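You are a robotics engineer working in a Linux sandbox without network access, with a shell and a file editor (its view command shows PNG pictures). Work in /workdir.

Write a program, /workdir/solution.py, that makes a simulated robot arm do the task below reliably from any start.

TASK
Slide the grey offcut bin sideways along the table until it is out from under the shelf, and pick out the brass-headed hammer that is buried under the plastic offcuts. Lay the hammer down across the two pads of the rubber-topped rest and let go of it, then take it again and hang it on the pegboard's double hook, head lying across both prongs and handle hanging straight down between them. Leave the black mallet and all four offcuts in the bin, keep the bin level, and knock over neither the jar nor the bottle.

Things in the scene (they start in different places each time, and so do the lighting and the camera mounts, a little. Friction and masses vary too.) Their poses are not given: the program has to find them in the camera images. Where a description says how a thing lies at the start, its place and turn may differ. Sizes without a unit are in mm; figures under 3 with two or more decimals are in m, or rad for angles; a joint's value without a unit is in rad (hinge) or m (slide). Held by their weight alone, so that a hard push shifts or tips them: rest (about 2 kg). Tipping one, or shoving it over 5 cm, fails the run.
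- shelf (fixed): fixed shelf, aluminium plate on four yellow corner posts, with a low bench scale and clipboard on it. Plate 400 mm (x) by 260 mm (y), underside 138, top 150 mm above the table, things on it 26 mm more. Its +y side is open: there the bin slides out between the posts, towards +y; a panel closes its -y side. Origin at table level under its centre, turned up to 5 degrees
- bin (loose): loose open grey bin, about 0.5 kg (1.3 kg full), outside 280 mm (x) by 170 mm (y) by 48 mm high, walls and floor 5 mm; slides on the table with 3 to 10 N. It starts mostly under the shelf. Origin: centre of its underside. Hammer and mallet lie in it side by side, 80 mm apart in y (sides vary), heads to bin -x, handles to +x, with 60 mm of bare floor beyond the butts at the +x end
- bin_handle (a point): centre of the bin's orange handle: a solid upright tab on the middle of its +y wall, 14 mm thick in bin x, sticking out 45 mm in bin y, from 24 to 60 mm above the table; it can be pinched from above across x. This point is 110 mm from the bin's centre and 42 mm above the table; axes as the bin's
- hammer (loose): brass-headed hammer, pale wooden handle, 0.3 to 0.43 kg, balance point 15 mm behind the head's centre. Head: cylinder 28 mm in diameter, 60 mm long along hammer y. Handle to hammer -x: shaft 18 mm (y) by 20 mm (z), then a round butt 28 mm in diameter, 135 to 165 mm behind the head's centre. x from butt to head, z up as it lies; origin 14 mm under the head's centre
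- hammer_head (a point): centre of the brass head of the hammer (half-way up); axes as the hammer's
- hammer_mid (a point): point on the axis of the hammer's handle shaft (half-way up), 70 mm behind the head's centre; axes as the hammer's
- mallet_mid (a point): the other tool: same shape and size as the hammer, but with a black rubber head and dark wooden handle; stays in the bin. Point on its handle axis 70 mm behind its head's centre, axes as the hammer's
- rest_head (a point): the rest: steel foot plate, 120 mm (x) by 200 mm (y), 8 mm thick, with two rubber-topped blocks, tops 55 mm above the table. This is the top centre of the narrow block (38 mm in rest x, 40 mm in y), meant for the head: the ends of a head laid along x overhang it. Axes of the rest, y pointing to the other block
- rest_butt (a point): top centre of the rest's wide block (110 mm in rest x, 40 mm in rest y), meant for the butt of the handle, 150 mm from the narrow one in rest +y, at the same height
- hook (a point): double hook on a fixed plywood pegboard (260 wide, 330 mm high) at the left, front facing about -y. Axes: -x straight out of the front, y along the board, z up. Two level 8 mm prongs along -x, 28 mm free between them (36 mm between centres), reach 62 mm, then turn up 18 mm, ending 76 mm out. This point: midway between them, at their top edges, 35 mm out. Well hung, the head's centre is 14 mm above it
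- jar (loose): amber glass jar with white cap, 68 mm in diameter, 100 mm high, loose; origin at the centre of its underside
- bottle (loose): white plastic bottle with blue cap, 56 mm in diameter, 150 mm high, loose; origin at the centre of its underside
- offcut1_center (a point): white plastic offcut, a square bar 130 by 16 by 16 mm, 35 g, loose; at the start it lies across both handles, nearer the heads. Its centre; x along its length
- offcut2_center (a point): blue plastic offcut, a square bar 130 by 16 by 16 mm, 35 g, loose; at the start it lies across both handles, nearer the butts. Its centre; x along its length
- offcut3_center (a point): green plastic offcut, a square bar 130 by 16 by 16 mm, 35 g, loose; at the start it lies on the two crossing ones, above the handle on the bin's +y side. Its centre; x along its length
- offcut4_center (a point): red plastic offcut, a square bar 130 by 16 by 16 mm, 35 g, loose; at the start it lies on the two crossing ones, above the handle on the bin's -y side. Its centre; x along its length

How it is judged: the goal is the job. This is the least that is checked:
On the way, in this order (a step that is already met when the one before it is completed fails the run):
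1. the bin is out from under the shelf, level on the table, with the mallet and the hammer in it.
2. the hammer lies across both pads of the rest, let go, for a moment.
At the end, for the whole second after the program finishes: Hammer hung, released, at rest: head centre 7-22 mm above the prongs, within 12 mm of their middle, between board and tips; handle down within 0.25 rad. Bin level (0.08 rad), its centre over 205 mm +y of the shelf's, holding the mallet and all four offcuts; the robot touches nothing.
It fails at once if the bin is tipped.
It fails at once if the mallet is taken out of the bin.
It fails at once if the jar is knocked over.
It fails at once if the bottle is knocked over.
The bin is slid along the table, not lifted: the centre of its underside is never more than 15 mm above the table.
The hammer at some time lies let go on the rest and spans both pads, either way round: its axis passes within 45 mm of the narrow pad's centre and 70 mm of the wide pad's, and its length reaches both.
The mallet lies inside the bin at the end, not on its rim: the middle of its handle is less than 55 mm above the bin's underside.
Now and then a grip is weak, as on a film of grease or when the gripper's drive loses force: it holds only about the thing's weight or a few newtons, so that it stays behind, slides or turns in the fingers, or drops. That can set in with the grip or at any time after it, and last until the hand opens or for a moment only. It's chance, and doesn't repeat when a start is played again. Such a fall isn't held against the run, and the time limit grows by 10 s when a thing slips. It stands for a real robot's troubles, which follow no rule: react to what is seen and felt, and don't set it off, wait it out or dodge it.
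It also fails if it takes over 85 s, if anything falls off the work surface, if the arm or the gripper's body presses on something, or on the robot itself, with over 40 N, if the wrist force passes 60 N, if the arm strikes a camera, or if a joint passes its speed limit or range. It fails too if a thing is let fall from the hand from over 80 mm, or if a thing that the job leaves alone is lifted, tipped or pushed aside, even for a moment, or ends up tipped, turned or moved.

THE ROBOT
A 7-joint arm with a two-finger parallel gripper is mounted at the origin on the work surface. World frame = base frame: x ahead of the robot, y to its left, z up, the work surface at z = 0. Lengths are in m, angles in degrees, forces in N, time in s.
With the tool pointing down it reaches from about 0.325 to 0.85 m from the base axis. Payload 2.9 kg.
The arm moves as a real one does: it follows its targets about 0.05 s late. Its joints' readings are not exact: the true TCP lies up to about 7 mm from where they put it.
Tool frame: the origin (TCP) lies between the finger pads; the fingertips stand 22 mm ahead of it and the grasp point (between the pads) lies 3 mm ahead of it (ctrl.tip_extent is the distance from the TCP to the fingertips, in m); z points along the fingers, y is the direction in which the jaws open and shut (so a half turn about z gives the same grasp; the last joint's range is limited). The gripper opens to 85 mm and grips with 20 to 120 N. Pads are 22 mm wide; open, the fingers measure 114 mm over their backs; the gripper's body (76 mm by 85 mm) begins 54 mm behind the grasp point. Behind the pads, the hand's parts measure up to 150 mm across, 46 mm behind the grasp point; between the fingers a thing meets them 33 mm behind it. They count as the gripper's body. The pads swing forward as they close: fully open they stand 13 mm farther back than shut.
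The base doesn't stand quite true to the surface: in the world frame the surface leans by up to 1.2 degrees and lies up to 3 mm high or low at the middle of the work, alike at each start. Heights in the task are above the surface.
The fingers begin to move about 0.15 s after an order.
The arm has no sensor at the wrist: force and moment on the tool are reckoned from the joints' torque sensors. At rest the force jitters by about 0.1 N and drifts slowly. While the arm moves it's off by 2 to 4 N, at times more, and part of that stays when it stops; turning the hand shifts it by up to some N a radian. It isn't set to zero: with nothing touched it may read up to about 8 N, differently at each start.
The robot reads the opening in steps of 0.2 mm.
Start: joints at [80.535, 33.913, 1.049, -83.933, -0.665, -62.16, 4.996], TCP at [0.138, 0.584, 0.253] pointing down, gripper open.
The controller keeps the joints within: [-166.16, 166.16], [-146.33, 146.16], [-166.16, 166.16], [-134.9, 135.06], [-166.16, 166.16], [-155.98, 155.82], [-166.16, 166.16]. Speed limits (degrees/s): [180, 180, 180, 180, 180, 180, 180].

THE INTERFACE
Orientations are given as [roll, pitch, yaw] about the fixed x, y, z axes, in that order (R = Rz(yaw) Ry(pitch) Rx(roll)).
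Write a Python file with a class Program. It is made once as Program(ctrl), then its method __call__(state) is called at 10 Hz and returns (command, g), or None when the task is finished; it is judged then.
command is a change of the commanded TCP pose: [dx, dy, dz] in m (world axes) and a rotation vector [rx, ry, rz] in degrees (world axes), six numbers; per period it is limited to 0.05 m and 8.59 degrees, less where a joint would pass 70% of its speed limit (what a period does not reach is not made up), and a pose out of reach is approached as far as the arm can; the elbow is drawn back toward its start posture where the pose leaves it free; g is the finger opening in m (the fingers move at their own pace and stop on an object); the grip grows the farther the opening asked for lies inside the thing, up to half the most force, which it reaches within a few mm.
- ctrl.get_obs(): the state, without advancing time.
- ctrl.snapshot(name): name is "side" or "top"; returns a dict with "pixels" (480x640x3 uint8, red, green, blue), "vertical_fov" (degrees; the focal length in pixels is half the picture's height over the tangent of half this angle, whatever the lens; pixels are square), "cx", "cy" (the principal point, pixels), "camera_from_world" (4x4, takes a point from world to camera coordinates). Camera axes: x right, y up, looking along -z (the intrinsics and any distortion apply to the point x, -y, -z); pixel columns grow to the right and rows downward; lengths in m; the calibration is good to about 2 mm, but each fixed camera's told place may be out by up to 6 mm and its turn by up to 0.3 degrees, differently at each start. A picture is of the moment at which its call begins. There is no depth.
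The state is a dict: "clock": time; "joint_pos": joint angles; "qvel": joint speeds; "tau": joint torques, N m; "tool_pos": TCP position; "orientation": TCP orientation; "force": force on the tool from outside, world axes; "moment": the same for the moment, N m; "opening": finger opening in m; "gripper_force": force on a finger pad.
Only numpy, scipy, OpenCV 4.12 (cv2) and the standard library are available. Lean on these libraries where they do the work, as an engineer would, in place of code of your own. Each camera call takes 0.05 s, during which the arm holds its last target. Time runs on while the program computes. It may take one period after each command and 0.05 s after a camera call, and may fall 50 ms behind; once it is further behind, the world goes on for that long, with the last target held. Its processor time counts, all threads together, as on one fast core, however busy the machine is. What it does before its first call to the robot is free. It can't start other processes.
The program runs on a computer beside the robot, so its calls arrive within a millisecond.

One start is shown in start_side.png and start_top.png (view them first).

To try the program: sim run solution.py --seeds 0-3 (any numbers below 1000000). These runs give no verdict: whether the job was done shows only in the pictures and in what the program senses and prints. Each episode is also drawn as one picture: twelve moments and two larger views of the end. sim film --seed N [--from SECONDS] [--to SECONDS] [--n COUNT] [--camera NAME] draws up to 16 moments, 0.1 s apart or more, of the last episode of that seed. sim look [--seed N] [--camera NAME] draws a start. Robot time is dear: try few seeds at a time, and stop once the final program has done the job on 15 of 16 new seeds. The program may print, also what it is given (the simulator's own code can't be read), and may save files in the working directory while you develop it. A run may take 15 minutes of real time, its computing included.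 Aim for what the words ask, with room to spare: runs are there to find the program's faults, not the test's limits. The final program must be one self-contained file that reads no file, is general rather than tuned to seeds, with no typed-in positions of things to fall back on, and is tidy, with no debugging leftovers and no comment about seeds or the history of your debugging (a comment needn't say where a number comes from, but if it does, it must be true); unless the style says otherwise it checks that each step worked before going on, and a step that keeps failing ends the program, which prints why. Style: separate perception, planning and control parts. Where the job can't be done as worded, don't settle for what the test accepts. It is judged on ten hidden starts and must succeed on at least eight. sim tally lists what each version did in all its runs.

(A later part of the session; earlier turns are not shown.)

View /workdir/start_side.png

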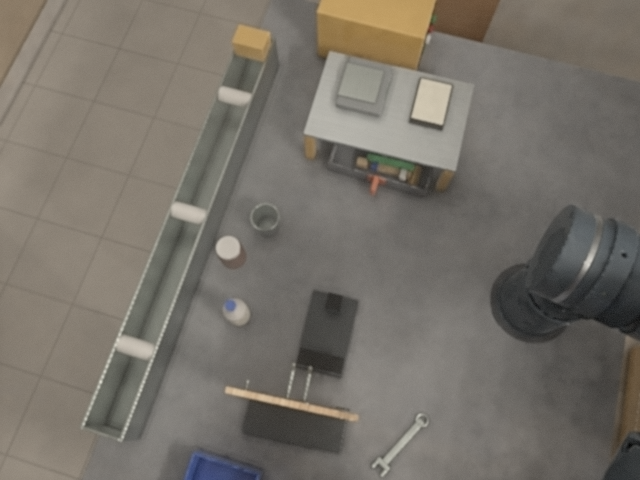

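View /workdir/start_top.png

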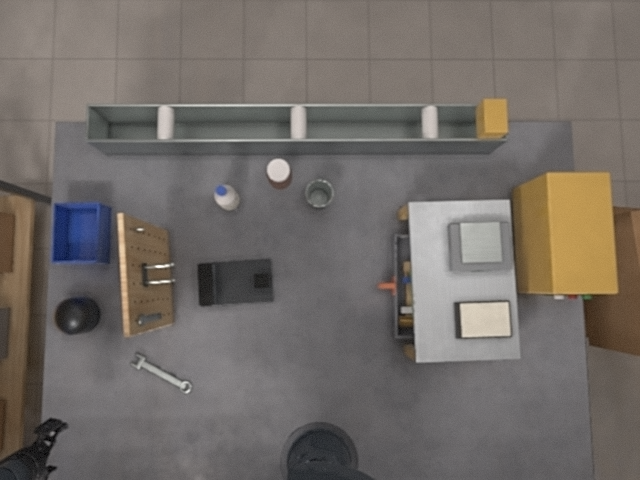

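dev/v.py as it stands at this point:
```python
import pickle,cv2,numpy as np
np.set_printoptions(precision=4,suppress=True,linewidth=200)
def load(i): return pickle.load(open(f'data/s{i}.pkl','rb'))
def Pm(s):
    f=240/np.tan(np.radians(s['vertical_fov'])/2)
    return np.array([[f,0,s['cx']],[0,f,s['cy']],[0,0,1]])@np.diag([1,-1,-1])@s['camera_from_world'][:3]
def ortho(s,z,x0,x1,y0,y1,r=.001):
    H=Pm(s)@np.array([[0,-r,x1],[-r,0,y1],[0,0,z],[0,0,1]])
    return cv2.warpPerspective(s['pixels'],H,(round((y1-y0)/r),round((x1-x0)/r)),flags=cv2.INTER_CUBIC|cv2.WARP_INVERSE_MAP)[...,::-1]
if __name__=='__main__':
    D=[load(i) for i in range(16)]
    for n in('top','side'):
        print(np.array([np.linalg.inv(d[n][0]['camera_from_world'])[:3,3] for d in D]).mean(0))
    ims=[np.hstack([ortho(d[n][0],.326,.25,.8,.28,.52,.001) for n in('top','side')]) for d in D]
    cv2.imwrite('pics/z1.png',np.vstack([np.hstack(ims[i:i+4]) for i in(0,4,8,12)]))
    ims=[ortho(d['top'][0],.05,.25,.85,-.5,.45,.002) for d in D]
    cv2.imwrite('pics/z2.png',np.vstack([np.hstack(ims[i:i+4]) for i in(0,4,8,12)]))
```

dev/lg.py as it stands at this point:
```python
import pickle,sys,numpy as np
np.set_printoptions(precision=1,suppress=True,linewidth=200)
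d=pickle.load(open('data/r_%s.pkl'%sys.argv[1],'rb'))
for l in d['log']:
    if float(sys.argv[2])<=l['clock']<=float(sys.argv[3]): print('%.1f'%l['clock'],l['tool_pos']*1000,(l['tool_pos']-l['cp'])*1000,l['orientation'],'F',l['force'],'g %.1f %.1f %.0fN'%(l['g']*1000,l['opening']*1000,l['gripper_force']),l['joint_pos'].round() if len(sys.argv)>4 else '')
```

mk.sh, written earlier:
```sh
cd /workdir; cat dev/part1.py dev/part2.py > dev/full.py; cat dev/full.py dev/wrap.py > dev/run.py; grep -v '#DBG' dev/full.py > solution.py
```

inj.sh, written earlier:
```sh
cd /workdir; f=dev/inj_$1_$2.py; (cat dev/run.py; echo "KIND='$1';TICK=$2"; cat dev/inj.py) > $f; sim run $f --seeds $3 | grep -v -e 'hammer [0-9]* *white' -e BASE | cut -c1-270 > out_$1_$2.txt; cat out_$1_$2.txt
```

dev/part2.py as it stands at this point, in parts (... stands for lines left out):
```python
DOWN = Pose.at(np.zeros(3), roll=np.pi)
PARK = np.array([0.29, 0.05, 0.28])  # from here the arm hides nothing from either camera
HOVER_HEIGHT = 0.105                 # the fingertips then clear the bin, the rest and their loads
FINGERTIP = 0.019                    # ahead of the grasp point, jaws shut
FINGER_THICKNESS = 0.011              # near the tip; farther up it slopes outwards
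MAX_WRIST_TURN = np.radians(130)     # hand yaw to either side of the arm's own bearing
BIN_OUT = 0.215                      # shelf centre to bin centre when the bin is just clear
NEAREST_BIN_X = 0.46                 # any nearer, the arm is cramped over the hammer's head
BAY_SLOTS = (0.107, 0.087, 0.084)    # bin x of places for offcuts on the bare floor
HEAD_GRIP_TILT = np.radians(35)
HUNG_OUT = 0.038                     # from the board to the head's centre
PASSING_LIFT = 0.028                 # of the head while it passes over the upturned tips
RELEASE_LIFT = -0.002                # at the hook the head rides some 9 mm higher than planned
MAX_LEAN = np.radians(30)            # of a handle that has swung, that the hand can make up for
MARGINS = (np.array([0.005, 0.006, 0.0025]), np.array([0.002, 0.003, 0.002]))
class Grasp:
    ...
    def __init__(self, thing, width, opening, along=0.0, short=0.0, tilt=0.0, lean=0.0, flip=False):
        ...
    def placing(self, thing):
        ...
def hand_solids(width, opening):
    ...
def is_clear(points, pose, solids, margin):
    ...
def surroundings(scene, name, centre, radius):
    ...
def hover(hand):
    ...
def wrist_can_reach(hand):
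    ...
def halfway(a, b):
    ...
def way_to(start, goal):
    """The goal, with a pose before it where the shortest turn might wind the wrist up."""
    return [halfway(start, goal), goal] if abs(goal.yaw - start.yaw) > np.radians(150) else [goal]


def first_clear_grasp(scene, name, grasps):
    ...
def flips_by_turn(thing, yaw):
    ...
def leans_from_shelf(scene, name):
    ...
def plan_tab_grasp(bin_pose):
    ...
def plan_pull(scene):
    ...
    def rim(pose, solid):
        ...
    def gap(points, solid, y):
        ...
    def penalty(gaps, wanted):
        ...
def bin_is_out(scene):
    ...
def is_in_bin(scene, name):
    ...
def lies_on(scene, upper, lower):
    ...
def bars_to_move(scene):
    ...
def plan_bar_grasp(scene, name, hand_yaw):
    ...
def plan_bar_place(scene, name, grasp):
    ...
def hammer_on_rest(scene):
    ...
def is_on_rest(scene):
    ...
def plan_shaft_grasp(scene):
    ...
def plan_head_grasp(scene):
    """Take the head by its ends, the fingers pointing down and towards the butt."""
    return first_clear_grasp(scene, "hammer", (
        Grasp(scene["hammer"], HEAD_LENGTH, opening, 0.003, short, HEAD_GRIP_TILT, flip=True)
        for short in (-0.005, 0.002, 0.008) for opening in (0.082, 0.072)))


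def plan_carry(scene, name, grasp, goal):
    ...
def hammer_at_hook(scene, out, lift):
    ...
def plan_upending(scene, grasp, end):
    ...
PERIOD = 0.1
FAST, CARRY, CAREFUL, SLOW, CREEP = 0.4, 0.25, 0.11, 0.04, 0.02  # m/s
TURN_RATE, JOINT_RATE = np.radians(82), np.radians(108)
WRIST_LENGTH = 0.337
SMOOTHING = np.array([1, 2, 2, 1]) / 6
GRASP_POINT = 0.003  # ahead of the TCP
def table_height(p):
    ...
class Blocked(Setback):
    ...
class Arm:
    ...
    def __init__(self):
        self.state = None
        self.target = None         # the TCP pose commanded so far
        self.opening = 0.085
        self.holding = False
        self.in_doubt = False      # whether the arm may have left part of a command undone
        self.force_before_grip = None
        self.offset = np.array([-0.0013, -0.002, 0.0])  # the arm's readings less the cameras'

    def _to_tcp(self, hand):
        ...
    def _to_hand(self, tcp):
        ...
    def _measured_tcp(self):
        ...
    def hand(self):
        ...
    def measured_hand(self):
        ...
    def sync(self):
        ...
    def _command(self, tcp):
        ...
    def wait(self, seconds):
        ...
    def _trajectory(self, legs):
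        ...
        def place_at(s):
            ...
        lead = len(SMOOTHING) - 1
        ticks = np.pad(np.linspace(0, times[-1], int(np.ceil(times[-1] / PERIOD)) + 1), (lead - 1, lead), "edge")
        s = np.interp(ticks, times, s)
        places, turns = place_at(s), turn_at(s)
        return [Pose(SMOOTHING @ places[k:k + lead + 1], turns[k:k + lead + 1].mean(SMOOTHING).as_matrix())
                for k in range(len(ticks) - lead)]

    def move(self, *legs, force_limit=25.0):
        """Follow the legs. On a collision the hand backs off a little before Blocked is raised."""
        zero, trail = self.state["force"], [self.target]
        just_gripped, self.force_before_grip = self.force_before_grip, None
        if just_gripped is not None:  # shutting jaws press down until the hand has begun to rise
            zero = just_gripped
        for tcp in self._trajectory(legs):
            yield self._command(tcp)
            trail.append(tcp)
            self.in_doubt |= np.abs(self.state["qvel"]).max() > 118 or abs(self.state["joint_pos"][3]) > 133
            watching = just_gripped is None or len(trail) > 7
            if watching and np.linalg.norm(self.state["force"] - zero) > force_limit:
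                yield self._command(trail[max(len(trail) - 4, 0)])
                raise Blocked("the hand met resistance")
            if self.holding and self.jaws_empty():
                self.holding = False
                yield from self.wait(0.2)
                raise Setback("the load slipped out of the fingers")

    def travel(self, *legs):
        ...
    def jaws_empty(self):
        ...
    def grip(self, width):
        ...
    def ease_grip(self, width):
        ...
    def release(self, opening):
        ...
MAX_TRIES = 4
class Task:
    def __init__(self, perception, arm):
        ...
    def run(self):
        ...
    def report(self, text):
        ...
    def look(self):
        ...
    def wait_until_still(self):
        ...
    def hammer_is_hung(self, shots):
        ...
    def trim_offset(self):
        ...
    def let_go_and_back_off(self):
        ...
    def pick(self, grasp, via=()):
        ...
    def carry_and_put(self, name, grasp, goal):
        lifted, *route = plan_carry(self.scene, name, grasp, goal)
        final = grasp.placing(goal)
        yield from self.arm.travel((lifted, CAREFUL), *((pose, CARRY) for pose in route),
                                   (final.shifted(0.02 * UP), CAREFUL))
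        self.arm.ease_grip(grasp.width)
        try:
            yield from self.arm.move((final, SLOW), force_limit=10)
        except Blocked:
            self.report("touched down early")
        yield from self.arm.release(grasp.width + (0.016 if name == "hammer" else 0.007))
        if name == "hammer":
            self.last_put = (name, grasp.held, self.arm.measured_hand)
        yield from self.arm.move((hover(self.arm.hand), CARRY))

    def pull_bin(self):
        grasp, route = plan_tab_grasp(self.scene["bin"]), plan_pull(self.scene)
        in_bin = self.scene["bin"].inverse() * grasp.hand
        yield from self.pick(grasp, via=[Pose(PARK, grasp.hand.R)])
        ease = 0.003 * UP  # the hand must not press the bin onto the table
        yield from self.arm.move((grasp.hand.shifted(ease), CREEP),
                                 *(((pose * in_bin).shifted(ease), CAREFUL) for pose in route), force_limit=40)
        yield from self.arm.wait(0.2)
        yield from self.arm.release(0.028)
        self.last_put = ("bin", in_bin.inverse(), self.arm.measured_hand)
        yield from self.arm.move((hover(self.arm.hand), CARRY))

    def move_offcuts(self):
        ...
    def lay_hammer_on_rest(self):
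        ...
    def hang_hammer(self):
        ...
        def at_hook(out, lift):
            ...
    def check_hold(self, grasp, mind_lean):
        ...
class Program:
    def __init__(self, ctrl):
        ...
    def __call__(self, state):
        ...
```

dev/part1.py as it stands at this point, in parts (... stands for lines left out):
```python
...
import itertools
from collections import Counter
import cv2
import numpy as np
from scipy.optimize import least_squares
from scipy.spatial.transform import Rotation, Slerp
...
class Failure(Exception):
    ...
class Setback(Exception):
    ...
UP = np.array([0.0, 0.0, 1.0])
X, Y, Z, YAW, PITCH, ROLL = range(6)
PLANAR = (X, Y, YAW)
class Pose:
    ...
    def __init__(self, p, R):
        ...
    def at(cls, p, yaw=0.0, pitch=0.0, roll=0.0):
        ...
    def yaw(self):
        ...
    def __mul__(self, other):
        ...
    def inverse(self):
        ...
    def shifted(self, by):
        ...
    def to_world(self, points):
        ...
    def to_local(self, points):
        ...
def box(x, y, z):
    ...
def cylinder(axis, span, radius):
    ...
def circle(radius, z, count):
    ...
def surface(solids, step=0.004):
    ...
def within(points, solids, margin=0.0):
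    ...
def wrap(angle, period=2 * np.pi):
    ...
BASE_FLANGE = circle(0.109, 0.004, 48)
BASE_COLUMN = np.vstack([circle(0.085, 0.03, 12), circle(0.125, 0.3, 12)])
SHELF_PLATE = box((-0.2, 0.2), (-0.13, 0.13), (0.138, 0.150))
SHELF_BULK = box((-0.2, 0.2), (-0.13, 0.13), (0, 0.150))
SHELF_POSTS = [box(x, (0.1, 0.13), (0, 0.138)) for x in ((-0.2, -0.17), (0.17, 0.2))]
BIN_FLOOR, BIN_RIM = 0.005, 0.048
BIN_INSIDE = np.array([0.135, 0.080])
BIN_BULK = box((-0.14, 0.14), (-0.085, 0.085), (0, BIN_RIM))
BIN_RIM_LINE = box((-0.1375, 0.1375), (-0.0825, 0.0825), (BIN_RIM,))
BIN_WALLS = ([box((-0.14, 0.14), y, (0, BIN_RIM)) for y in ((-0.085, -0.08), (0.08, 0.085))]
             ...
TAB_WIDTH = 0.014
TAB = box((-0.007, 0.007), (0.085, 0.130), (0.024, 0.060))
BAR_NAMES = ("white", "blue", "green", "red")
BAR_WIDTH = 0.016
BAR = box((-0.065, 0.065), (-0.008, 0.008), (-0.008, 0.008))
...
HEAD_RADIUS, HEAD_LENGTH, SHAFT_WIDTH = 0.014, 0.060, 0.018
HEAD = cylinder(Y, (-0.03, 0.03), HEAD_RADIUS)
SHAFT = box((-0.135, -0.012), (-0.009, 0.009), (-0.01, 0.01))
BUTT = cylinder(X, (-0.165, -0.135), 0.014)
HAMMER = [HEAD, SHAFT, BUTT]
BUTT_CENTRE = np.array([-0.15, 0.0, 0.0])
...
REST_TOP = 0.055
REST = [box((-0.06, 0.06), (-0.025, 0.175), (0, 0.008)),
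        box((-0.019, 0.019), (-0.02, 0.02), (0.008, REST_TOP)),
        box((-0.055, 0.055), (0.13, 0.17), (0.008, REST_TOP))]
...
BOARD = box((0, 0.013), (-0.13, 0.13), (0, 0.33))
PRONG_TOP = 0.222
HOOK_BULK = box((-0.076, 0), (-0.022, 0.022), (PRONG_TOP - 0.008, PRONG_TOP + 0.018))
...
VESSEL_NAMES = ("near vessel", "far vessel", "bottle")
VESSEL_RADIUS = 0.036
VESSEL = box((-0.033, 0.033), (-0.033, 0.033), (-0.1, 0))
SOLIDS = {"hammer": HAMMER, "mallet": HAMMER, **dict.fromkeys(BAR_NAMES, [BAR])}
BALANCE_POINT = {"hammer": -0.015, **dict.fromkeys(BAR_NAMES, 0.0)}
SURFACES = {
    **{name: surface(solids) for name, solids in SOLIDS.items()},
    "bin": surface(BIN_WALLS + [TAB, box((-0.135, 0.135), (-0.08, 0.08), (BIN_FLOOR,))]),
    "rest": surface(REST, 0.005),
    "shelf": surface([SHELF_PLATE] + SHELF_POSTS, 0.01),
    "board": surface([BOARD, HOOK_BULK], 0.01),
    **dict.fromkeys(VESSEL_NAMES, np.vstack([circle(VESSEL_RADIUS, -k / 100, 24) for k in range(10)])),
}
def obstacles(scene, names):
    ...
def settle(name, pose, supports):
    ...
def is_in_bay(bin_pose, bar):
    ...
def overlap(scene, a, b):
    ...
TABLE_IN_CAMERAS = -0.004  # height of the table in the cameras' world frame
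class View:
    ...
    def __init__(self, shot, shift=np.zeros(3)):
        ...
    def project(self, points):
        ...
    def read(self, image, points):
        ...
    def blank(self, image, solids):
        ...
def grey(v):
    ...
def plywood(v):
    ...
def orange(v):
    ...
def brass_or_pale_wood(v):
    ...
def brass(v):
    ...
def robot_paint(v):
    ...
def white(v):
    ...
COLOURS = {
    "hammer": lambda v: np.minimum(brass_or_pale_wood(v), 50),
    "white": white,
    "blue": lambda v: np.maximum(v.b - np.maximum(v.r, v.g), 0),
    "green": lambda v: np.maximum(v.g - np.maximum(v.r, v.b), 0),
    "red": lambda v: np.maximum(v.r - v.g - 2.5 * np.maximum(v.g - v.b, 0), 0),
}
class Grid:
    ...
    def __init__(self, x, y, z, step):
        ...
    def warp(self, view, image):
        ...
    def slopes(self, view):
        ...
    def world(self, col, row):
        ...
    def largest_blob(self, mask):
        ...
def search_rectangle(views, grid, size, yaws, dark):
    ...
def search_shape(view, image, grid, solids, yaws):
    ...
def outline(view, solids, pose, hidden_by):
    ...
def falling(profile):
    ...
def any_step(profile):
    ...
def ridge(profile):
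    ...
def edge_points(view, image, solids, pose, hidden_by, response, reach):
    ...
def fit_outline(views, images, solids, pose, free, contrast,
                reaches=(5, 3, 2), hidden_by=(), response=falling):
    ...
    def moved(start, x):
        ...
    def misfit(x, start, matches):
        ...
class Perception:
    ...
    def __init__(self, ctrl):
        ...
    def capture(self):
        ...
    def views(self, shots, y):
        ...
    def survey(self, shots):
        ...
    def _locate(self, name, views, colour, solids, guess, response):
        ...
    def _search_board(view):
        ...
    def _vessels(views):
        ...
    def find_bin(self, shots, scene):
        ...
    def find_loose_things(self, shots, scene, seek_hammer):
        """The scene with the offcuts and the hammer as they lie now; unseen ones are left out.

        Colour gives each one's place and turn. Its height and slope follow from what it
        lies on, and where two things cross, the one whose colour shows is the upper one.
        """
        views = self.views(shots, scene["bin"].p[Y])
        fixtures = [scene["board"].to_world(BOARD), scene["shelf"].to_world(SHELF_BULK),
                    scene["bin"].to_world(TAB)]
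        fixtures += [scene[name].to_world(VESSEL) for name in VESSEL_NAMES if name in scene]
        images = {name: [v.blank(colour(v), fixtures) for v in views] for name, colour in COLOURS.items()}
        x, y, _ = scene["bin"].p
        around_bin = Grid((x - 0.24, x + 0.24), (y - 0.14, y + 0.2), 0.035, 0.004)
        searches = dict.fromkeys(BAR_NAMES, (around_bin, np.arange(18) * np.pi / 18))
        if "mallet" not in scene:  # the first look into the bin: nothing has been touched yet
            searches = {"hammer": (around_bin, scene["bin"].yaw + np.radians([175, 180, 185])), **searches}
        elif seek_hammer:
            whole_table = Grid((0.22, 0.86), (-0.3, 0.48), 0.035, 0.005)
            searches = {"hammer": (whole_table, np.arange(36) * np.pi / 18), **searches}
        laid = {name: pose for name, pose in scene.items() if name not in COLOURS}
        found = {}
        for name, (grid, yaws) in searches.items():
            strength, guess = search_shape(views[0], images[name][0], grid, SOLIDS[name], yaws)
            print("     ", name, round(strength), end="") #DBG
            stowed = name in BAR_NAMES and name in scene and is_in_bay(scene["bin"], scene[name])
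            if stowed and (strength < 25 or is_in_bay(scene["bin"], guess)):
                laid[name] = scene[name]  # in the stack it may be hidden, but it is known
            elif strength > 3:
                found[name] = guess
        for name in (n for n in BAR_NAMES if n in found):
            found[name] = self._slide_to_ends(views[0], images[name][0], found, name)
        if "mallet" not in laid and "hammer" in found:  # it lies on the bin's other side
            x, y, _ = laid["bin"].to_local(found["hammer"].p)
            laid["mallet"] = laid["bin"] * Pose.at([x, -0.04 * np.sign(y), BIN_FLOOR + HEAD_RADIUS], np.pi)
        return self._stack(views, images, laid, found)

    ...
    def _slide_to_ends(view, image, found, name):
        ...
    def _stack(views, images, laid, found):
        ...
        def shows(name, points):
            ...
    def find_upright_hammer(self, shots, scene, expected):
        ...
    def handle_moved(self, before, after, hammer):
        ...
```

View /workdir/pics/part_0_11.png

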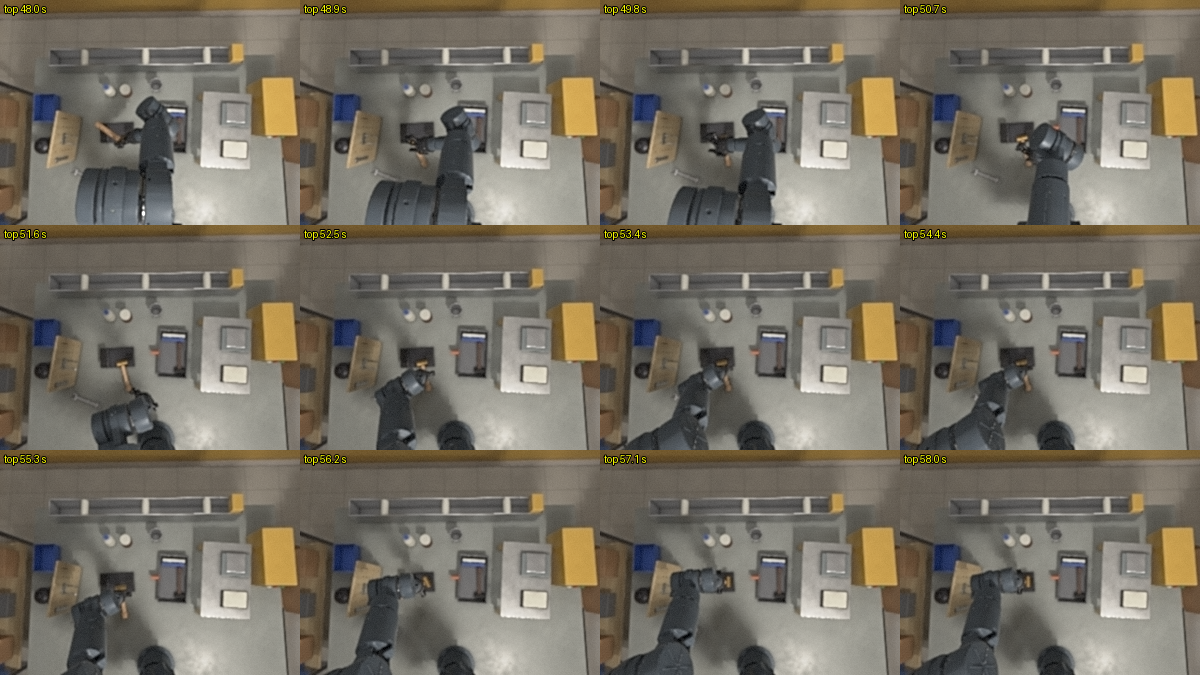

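```bash
cd /workdir; python3 - <<'E'
s=open('dev/part2.py').read()
s=s.replace('''    return [halfway(start, goal), goal] if abs(goal.yaw - start.yaw) > np.radians(150) else [goal]
''','''    if abs(goal.yaw - start.yaw) < np.radians(150):
        return [goal]
    return [Pose.at((start.p + goal.p) / 2, (start.yaw + goal.yaw) / 2) * DOWN, goal]
''')
s=s.replace("[-0.0013, -0.002, 0.0]","[-0.0013, -0.004, 0.0]").replace("HEAD_LENGTH, opening, 0.003,","HEAD_LENGTH, opening, 0.002,")
s=s.replace('''    def move(self, *legs, force_limit=25.0):
        """Follow the legs. On a collision the hand backs off a little before Blocked is raised."""
        zero, trail = self.state["force"], [self.target]
''','''    def move(self, *legs, force_limit=25.0, max_rise=0.0):
        """Follow the legs. On a collision the hand backs off a little before Blocked is raised.

        The hand rises by up to `max_rise` above the path rather than press down on something.
        """
        zero, trail, rise = self.state["force"], [self.target], 0.0
''').replace('''            yield self._command(tcp)
            trail.append(tcp)
''','''            rise = np.clip(rise + 8e-5 * (self.state["force"][Z] - zero[Z]), 0, max_rise)
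            yield self._command(tcp.shifted(rise * UP))
            trail.append(self.target)
''')
s=s.replace('''for pose in route), force_limit=40)''','''for pose in route),
                                 force_limit=40, max_rise=0.006)''')
open('dev/part2.py','w').write(s)
s=open('dev/part1.py').read()
s=s.replace("elif strength > 3:",'elif strength > (3 if grid is around_bin else 7):')
open('dev/part1.py','w').write(s)
E
sh dev/mk.sh; (sh dev/inj.sh head 30 13; sh dev/inj.sh head 42 14;  sh dev/inj.sh shaft 10 15) | grep -v BAR
```

```text
seed 13: ran (56.04 s, 1.04 s of it while the program computed)
  peaks (forces smoothed over 0.04 s; joint_speed as a share of its limit): {'wrist_N': 20.92, 'joint_speed': 0.58}
  printed:
    ID 1604216
      0.9 s  pull bin
       SEEN {'hammer': [-94.0, 36.0, 19.0, -176], 'white': [-65.0, -0.0, 37.0, 89], 'blue': [21.0, 5.0, 37.0, 92], 'green': [-13.0, 29.0, 53.0, 6], 'red': [-28.0, -47.0, 53.0, 3]} shelf [-14. 261.   0.] rest [ -43. -211.   19.]
    TRIM bin [-1.6 14.3  3.7] [-1.3 -4.   0. ]
      9.6 s  move offcuts
       SEEN {'hammer': [-95.0, 39.0, 19.0, -177], 'white': [105.0, -0.0, 29.0, 90], 'blue': [85.0, -0.0, 29.0, 90], 'green': [105.0, -0.0, 13.0, 90], 'red': [85.0, -0.0, 13.0, 90]} shelf [-11. 261.   0.] rest [ -41. -209.   19.]
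     35.7 s  lay hammer on rest
    SHAFT [-36.  -0.  10.] [-0.  0. -1.] 0.042
       SEEN {'hammer': [-74.0, 255.0, 69.0, -85], 'white': [105.0, -0.0, 29.0, 90], 'blue': [85.0, -0.0, 29.0, 90], 'green': [105.0, -0.0, 13.0, 90], 'red': [85.0, -0.0, 13.0, 90]} shelf [-12. 261.   0.] rest [ 1.  3. 69.]
    TRIM hammer [ 1.7 -3.1  4.1] [-1.3 -4.   0. ]
     44.2 s  hang hammer
    INJECT at 49.9 [0.484825   0.25628028 0.25838746]
    HEAD 20 0.79 [ 3.5 -0.4  1.7] 3
     50.9 s  setback: the load slipped out of the fingers
       SEEN {'hammer': [12.0, 201.0, 14.0, 156], 'white': [100.0, 25.0, 29.0, 93], 'blue': [80.0, 24.0, 29.0, 93], 'green': [100.0, 25.0, 13.0, 93], 'red': [80.0, 24.0, 13.0, 93]} shelf [ -8. 241.   0.] rest [ 93. -80.  14.]
     53.0 s  move offcuts
    stopped: no room for the fingers beside the white offcut
seed 13 drawn, picture: /workdir/pics/film_43_13.png
1 run
seed 14: stopped at 85.00 s: out of time (85.0 s, 1.07 s of it while the program computed)
  peaks (forces smoothed over 0.04 s; joint_speed as a share of its limit): {'wrist_N': 33.14, 'joint_speed': 0.65}
  printed:
    ID 1503716
      0.9 s  pull bin
       SEEN {'hammer': [-95.0, 38.0, 19.0, 178], 'white': [-64.0, 6.0, 37.0, 90], 'blue': [22.0, 0.0, 37.0, 92], 'green': [-27.0, 35.0, 53.0, -4], 'red': [-28.0, -36.0, 53.0, 7]} shelf [ 42. 229.   0.] rest [-34. -79.  19.]
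    TRIM bin [ 0.5 -0.6  3.7] [-1.3 -4.   0. ]
      9.1 s  move offcuts
       SEEN {'hammer': [-96.0, 40.0, 19.0, 178], 'white': [104.0, 0.0, 29.0, 90], 'blue': [84.0, 0.0, 29.0, 90], 'green': [104.0, 0.0, 13.0, -90], 'red': [84.0, 0.0, 13.0, 90]} shelf [ 45. 229.   0.] rest [-32. -78.  19.]
     35.2 s  lay hammer on rest
    SHAFT [-36.  -0.  10.] [ 0.  0. -1.] 0.036
       SEEN {'hammer': [-67.0, 119.0, 69.0, -88], 'white': [104.0, -0.0, 29.0, 90], 'blue': [84.0, -0.0, 29.0, 90], 'green': [104.0, -0.0, 13.0, -90], 'red': [84.0, -0.0, 13.0, 90]} shelf [ 45. 229.   0.] rest [ 1.  0. 69.]
    TRIM hammer [1.7 0.2 4.1] [-0.9 -4.   0. ]
     43.7 s  hang hammer
    HEAD 18 0.63 [ 3.3 -2.3 11.8] 1
    INJECT at 50.7333 [0.45998663 0.3234924  0.25994646]
    HEAD 19 0.44 [ -8.2   0.3 -28.6] 1
     51.6 s  setback: the load slipped out of the fingers
       SEEN {'hammer': [-67.0, 406.0, 14.0, -35], 'white': [104.0, 0.0, 29.0, 90], 'blue': [84.0, 0.0, 29.0, 90], 'green': [104.0, 0.0, 13.0, -90], 'red': [84.0, 0.0, 13.0, 90]} shelf [ 45. 229.   0.] rest [ 11. 286.  14.]
     53.7 s  lay hammer on rest
    SHAFT [29.  0. -7.] [-0.48  0.31 -0.82] 0.036
     56.4 s  setback: the hand met resistance
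    HEAD 15 0.23 [ 15.6  35.3 -13.7] 3
       SEEN {'hammer': [-98.0, 476.0, 14.0, 87], 'white': [104.0, 0.0, 29.0, 90], 'blue': [84.0, 0.0, 29.0, 90], 'green': [104.0, 0.0, 13.0, -90], 'red': [84.0, 0.0, 13.0, 90]} shelf [ 45. 229.   0.] rest [-17. 357.  14.]
     58.9 s  lay hammer on rest
    SHAFT [34. -0. 26.] [ 0.01  0.34 -0.94] 0.036
     67.8 s  touched down early
       SEEN {'hammer': [-65.0, 121.0, 69.0, -86], 'white': [104.0, 0.0, 29.0, 90], 'blue': [84.0, 0.0, 29.0, 90], 'green': [104.0, 0.0, 13.0, -90], 'red': [84.0, 0.0, 13.0, 90]} shelf [ 45. 229.   0.] rest [ 3.  2. 69.]
    TRIM hammer [-1.3 -2.  12.3] [ 0.8 -3.9  0. ]
     69.6 s  hang hammer
    HEAD 18 0.72 [ 2.  -0.7  6.2] -1
    HEAD 20 0.67 [0.7 1.  2.5] -1
     81.7 s  touched down early
    HEAD 20 0.8 [ 0.1 -1.1 17.9] -1
    HEAD 20 0.72 [-2.5 -0.3 11. ] 1
          white 77      blue 32      green 0      red 38
       SEEN {'white': [104.0, 0.0, 29.0, 90], 'blue': [84.0, 0.0, 29.0, 90], 'green': [104.0, 0.0, 13.0, -90], 'red': [84.0, 0.0, 13.0, 90]} shelf [ 45. 229.   0.] rest False
seed 14 drawn, picture: /workdir/pics/film_44_14.png
1 run
seed 15: ran (73.71 s, 1.21 s of it while the program computed)
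  peaks (forces smoothed over 0.04 s; joint_speed as a share of its limit): {'wrist_N': 19.22, 'joint_speed': 0.56}
  printed:
    ID 0240735
      0.8 s  pull bin
       SEEN {'hammer': [-97.0, 44.0, 19.0, -179], 'white': [-64.0, 0.0, 37.0, 90], 'blue': [23.0, -1.0, 37.0, 92], 'green': [-15.0, 37.0, 53.0, 177], 'red': [-16.0, -43.0, 53.0, 175]} shelf [  6. 240.   0.] rest [ -66. -116.   19.]
    TRIM bin [1.1 0.8 3.3] [-1.3 -4.   0. ]
      9.2 s  move offcuts
       SEEN {'hammer': [-98.0, 43.0, 19.0, -178], 'white': [104.0, -0.0, 29.0, 90], 'blue': [84.0, -0.0, 29.0, 90], 'green': [104.0, -0.0, 13.0, 90], 'red': [84.0, -0.0, 13.0, 90]} shelf [  8. 240.   0.] rest [ -65. -116.   19.]
     35.6 s  lay hammer on rest
    SHAFT [-36.  -0.  14.] [ 0.  0. -1.] 0.03
    INJECT at 40.0333 [ 0.49309497 -0.00834964  0.10139447]
     40.9 s  setback: the load slipped out of the fingers
       SEEN {'hammer': [-91.0, 17.0, 47.0, 155], 'white': [105.0, -0.0, 29.0, 90], 'blue': [85.0, -0.0, 29.0, 90], 'green': [105.0, -0.0, 13.0, 90], 'red': [85.0, -0.0, 13.0, 90]} shelf [  8. 240.   0.] rest [ -59. -144.   47.]
     42.9 s  lay hammer on rest
    SHAFT [-36.  -0.  10.] [ 0.  0. -1.] 0.042
     46.6 s  setback: the load slipped out of the fingers
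       SEEN {'hammer': [-91.0, 17.0, 21.0, 157], 'white': [105.0, -0.0, 29.0, 90], 'blue': [85.0, -0.0, 29.0, 90], 'green': [105.0, -0.0, 13.0, 90], 'red': [85.0, -0.0, 13.0, 90]} shelf [  8. 240.   0.] rest [ -59. -144.   21.]
     48.7 s  lay hammer on rest
    SHAFT [-50.  -0.  14.] [ 0.03 -0.36 -0.93] 0.036
       SEEN {'hammer': [-35.0, 161.0, 69.0, -87], 'white': [105.0, -0.0, 29.0, 90], 'blue': [85.0, -0.0, 29.0, 90], 'green': [105.0, -0.0, 13.0, 90], 'red': [85.0, -0.0, 13.0, 90]} shelf [  8. 239.   0.] rest [-0. -1. 69.]
    TRIM hammer [1.7 0.8 4. ] [-0.3 -4.1  0. ]
     57.1 s  hang hammer
    HEAD 20 0.77 [ 1.6 -4.5  2.7] 1
    HEAD 19 0.81 [-0.1  1.2  2.9] 1
     67.6 s  touched down early
    HEAD 20 0.78 [ 3.  -1.9  3.8] 1
    HEAD 21 0.79 [ 0.5 -0.5  1.4] -1
          white 71      blue 33      green 0      red 5
       SEEN {'white': [105.0, -0.0, 29.0, 90], 'blue': [85.0, -0.0, 29.0, 90], 'green': [105.0, -0.0, 13.0, 90], 'red': [85.0, -0.0, 13.0, 90]} shelf [  8. 239.   0.] rest False
    MOVED 2.8678153
     71.1 s  done: the hammer hangs on the hook and the offcuts are in the bin
seed 15 drawn, picture: /workdir/pics/film_45_15.png
1 run
```

```bash
cd /workdir; cat > dev/ov.py <<'E'
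import sys,time,pickle,glob,io,contextlib; sys.path.insert(0,'dev')
from full import *
from v import ortho
rows=[]
for a in sys.argv[1:]:
    i,k=a.split(':'); k=int(k); d=pickle.load(open('data/r_%s.pkl'%i,'rb')); P=Perception(None)
    P.survey(d['snaps'][0]['shots']); s=d['snaps'][k]; sc={n:Pose(*v) for n,v in s['scene'].items()}; sc['bin']=P.find_bin(s['shots'],sc); sc=P.find_loose_things(s['shots'],sc,True); print()
    row=[]
    for v,sh in zip(P.views(s['shots'],0),s['shots']):
        c=v.project(sc.get('hammer',sc['bin']).to_world([-.05,0,0])).round().astype(int); im=cv2.resize(sh['pixels'][c[1]-70:c[1]+70,c[0]-70:c[0]+70,::-1],None,fx=3,fy=3,interpolation=cv2.INTER_CUBIC)
        for n in SOLIDS:
            if n in sc:
                for so in SOLIDS[n]: cv2.polylines(im,[cv2.convexHull(np.int32((v.project(sc[n].to_world(so))-c+70.5)*3))],True,(0,255,255))
        row.append(cv2.resize(im,(420,420)))
    rows.append(np.vstack(row))
cv2.imwrite('pics/z1.png',np.hstack(rows))
E
python3 dev/ov.py 1604216:-1 1503716:6 1503716:7 0240735:3 0240735:4 >/dev/null; python3 dev/lg.py 1604216 5 7.9 | cut -c1-120|awk 'NR%2'; python3 dev/lg.py 1503716 55.3 56.8 q;python3 dev/lg.py 0240735 66.8 68.2; python3 dev/lg.py 1503716 80.8 82
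```

View /workdir/pics/z1.png

```text
5.1 [ 546.5 -178.1   42.9] [ 1.3 -0.   0.7] [179.9  12.   84.8] F [-0.6  5.8  1.6] g 7.0 24.2 0N 
5.3 [ 546.4 -178.3   43. ] [ 1.2 -1.  -0.7] [179.9  12.   84.7] F [-1.8  7.   5.2] g 7.0 13.2 60N 
5.5 [ 546.3 -178.2   42.9] [  1.  -11.3  -2.8] [179.9  12.   84.7] F [-1.3  4.7  0.8] g 7.0 13.8 14N 
5.7 [ 545.9 -162.9   41.1] [  0.1 -16.3  -4.9] [-179.9   11.8   85.4] F [1.1 3.7 1.4] g 7.0 13.8 9N 
5.9 [ 547.6 -139.    43.2] [  0.9 -13.8  -2.4] [179.9  11.8  85.7] F [-0.8  5.2 -5.3] g 7.0 12.8 58N 
6.1 [ 548.5 -118.2   45.1] [  0.9 -14.4  -0.6] [179.9  11.9  85.7] F [-1.3  4.7 -6.8] g 7.0 12.8 58N 
6.3 [549.  -97.5  45.9] [  0.5 -15.   -0. ] [179.9  11.9  85.6] F [-0.5  4.8 -7.1] g 7.0 12.8 58N 
6.5 [548.5 -76.7  46.1] [ -0.9 -15.5   0.1] [180.   12.   85.6] F [-0.5  4.2 -8.6] g 7.0 12.8 58N 
6.7 [547.  -55.9  46.2] [ -3.3 -16.1   0. ] [-179.8   12.    85.6] F [-1.   4.  -9.2] g 7.0 12.8 59N 
6.9 [551.  -34.4  48.1] [  0.  -15.9   1.8] [179.9  12.   85.6] F [-0.9  3.9 -6.7] g 7.0 12.8 59N 
7.1 [552.9 -13.7  49.6] [  3.3 -14.5   3.1] [179.7  12.   85.7] F [ 0.8  5.3 -8.2] g 7.0 12.8 58N 
7.3 [552.7   3.3  49.5] [ 4.5 -4.5  3. ] [179.6  12.   86.7] F [-0.5  5.5 -7.6] g 7.0 12.8 59N 
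7.5 [550.4   8.2  47.8] [2.2 0.5 1.3] [179.9  11.9  87.4] F [ 1.1  6.4 -5.6] g 7.0 12.8 59N 
7.7 [548.4   7.9  47. ] [0.3 0.1 0.5] [-179.9   12.1   87.6] F [ 1.   5.2 -5.2] g 28.0 12.8 59N 
7.9 [547.5   7.7  46.9] [-0.6 -0.7 -2.7] [-179.8   12.2   87.7] F [-1.   5.3  1.9] g 28.0 27.9 0N 
55.3 [492.1 332.9  91.8] [ -6.2  -1.  -10. ] [178.7  35.3 -34.4] F [ 0.4  3.3 -2.1] g 36.0 36.1 0N [ 10.  54.  24. -75.  11. -72.  56.]
55.4 [494.1 333.9  92. ] [-1.6 -1.7 -5.4] [178.9  35.5 -33.8] F [0.5 2.  0.3] g 36.0 36.1 0N [ 10.  55.  24. -75.  11. -73.  56.]
55.5 [494.6 334.1  93.4] [ 3.2 -4.3  3.3] [179.2  35.4 -33.5] F [-0.1  2.4  0.4] g 36.0 36.1 0N [ 10.  55.  24. -75.  11. -73.  55.]
55.6 [495.7 334.5  93.5] [ 9.4 -7.3 12.2] [179.5  35.1 -33.2] F [1.  1.9 2.4] g 36.0 36.1 0N [ 10.  54.  24. -75.  11. -72.  55.]
55.7 [492.6 337.3  87. ] [11.5 -7.9 14.4] [179.9  34.8 -33.2] F [ 0.9  1.4 -0.8] g 36.0 36.1 0N [ 10.  54.  24. -76.  11. -71.  55.]
55.8 [488.1 342.7  82.5] [12.2 -5.9 18.7] [-179.7   34.6  -32.9] F [2.2 2.7 1.4] g 36.0 36.1 0N [ 11.  54.  23. -77.  12. -69.  55.]
55.9 [482.8 347.   73.8] [12.  -4.8 18.8] [-179.7   34.6  -32.9] F [1.6 2.1 1. ] g 36.0 36.1 0N [ 11.  55.  23. -77.  12. -68.  55.]
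56.0 [476.  350.3  62.4] [10.3 -5.  16.2] [-179.9   34.8  -33. ] F [ 1.7  2.2 -0.2] g 36.0 36.1 0N [ 12.  56.  23. -78.  12. -67.  54.]
56.1 [469.5 353.6  51.6] [ 8.5 -4.8 13.4] [179.9  34.9 -33.1] F [ 1.   2.  -0.3] g 36.0 36.1 0N [ 12.  56.  23. -79.  13. -66.  54.]
56.2 [464.  356.9  42.3] [ 6.7 -3.8 10.3] [179.9  35.  -33.1] F [ 0.8  2.6 -0. ] g 36.0 36.1 0N [ 13.  57.  22. -79.  13. -65.  54.]
56.3 [459.  359.6  36.2] [-11.8   7.7 -18.8] [179.6  35.1 -33.4] F [ 4.7 -4.  35.8] g 36.0 36.1 18N [ 13.  57.  22. -80.  13. -64.  54.]
56.4 [458.1 360.   36.7] [-12.7   8.1 -18.3] [179.6  35.3 -33.2] F [2.6 6.2 3.5] g 50.1 36.1 2N [ 13.  57.  22. -79.  13. -64.  54.]
56.5 [464.9 353.5  48.2] [-5.9  1.6 -6.9] [179.4  35.4 -33.3] F [ 3.1 -0.6  2.1] g 50.1 36.1 0N [ 13.  57.  22. -79.  13. -66.  54.]
56.6 [465.8 356.2  49.7] [-5.   4.3 -5.3] [179.8  35.3 -33. ] F [ 0.2  2.9 -0.3] g 50.1 41.9 0N [ 13.  57.  22. -78.  13. -66.  54.]
56.7 [466.7 354.5  51.1] [-4.9  3.2 -5.2] [179.7  35.3 -33.1] F [0.4 1.7 1.4] g 50.1 50.1 0N [ 13.  57.  22. -78.  13. -66.  54.]
66.8 [542.5 354.  260.2] [ 2.1  3.3 12.5] [-178.9   55.   -89.5] F [-1.3 -4.3 -3.6] g 53.0 59.0 65N 
66.9 [543.2 353.9 255.2] [ 2.9  3.2 11.2] [-179.1   55.   -89.6] F [-1.6 -3.7 -4.7] g 53.0 59.0 65N 
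67.0 [544.5 352.4 249.5] [4.2 1.7 9.3] [-179.3   55.   -90. ] F [-0.9 -3.1 -4.1] g 53.0 59.0 65N 
67.1 [543.  351.6 243.7] [2.6 0.9 7.3] [-179.8   55.   -90.4] F [-2.1 -3.4 -4. ] g 53.0 59.0 65N 
67.2 [542.3 351.2 239.3] [1.9 0.5 6. ] [-180.    55.   -90.6] F [-2.6 -3.7 -3.8] g 53.0 59.0 65N 
67.3 [542.1 350.9 235.6] [1.7 0.2 4.2] [179.9  55.  -90.7] F [-2.2 -4.2 -4.6] g 53.0 59.0 65N 
67.4 [541.8 351.  233.2] [1.5 0.3 2.4] [179.9  55.  -90.7] F [-3.1 -4.3  2. ] g 53.0 59.0 66N 
67.5 [542.  351.5 233.1] [ 1.7  0.8 -3.4] [179.9  55.1 -90.7] F [-3.4 -5.2  6.3] g 53.0 59.0 66N 
67.6 [542.1 351.7 233.1] [ 1.7  1.  -3.4] [179.9  55.1 -90.8] F [-2.8 -4.9  5.3] g 85.0 59.0 66N 
67.8 [542.1 351.7 233.2] [ 1.8  1.  -3.3] [179.3  55.1 -91.5] F [-1.9 -2.8  3.1] g 85.0 59.0 66N 
67.9 [541.9 351.7 233.9] [ 1.6  1.  -2.5] [179.2  55.1 -91.6] F [-2.8 -3.7 -0.5] g 85.0 64.8 0N 
68.0 [542.2 351.5 235.7] [ 1.9  0.8 -0.8] [179.7  55.  -91. ] F [-1.7 -4.1 -0.3] g 85.0 78.6 0N 
68.1 [542.8 351.  236.8] [ 2.4  1.7 -0.6] [179.9  55.  -90.8] F [-1.2 -4.4 -1.4] g 85.0 85.0 0N 
80.9 [472.  399.6 258.5] [1.8 0.7 6.9] [180.   55.  -95.5] F [ 2.1  1.8 -3. ] g 53.0 59.0 65N 
81.0 [472.3 400.2 255.1] [2.2 1.3 7.2] [-179.9   55.   -95.3] F [ 2.3  2.1 -3.3] g 53.0 59.0 65N 
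81.1 [472.2 401.7 251.5] [2.  2.9 7.3] [-179.8   55.1  -95.1] F [ 1.2  3.7 -3.4] g 53.0 59.0 65N 
81.2 [472.6 402.4 248.1] [2.4 3.5 7.7] [-179.7   55.1  -94.9] F [ 1.6  2.3 -1.8] g 53.0 59.0 65N 
81.3 [471.8 401.1 243.5] [1.6 2.2 6.9] [-179.9   55.   -95.1] F [ 1.4  3.1 -2.4] g 53.0 59.0 65N 
81.4 [471.5 400.  239.3] [1.3 1.2 5.8] [180.   55.  -95.3] F [ 2.   3.2 -2.1] g 53.0 59.0 65N 
81.5 [471.6 399.4 235.5] [1.4 0.5 3.9] [179.9  55.  -95.5] F [ 1.6  2.6 -1.5] g 53.0 59.0 65N 
81.6 [471.8 399.9 234.3] [ 1.6  1.1 -6.1] [179.8  55.2 -95.6] F [ 0.2  0.6 11.5] g 53.0 59.0 66N 
81.7 [472.1 400.3 234.3] [ 1.9  1.5 -6.1] [179.3  55.2 -96.2] F [2.9 5.1 7.5] g 85.0 59.0 66N 
81.9 [471.4 398.4 236.5] [ 1.2 -0.5 -4. ] [179.1  54.9 -96.6] F [ 0.8  2.1 -3.3] g 85.0 59.0 65N 
82.0 [472.1 398.2 237.7] [ 1.9 -0.7 -2.7] [179.3  54.9 -96.3] F [1.6 2.7 1.2] g 85.0 64.8 0N
```

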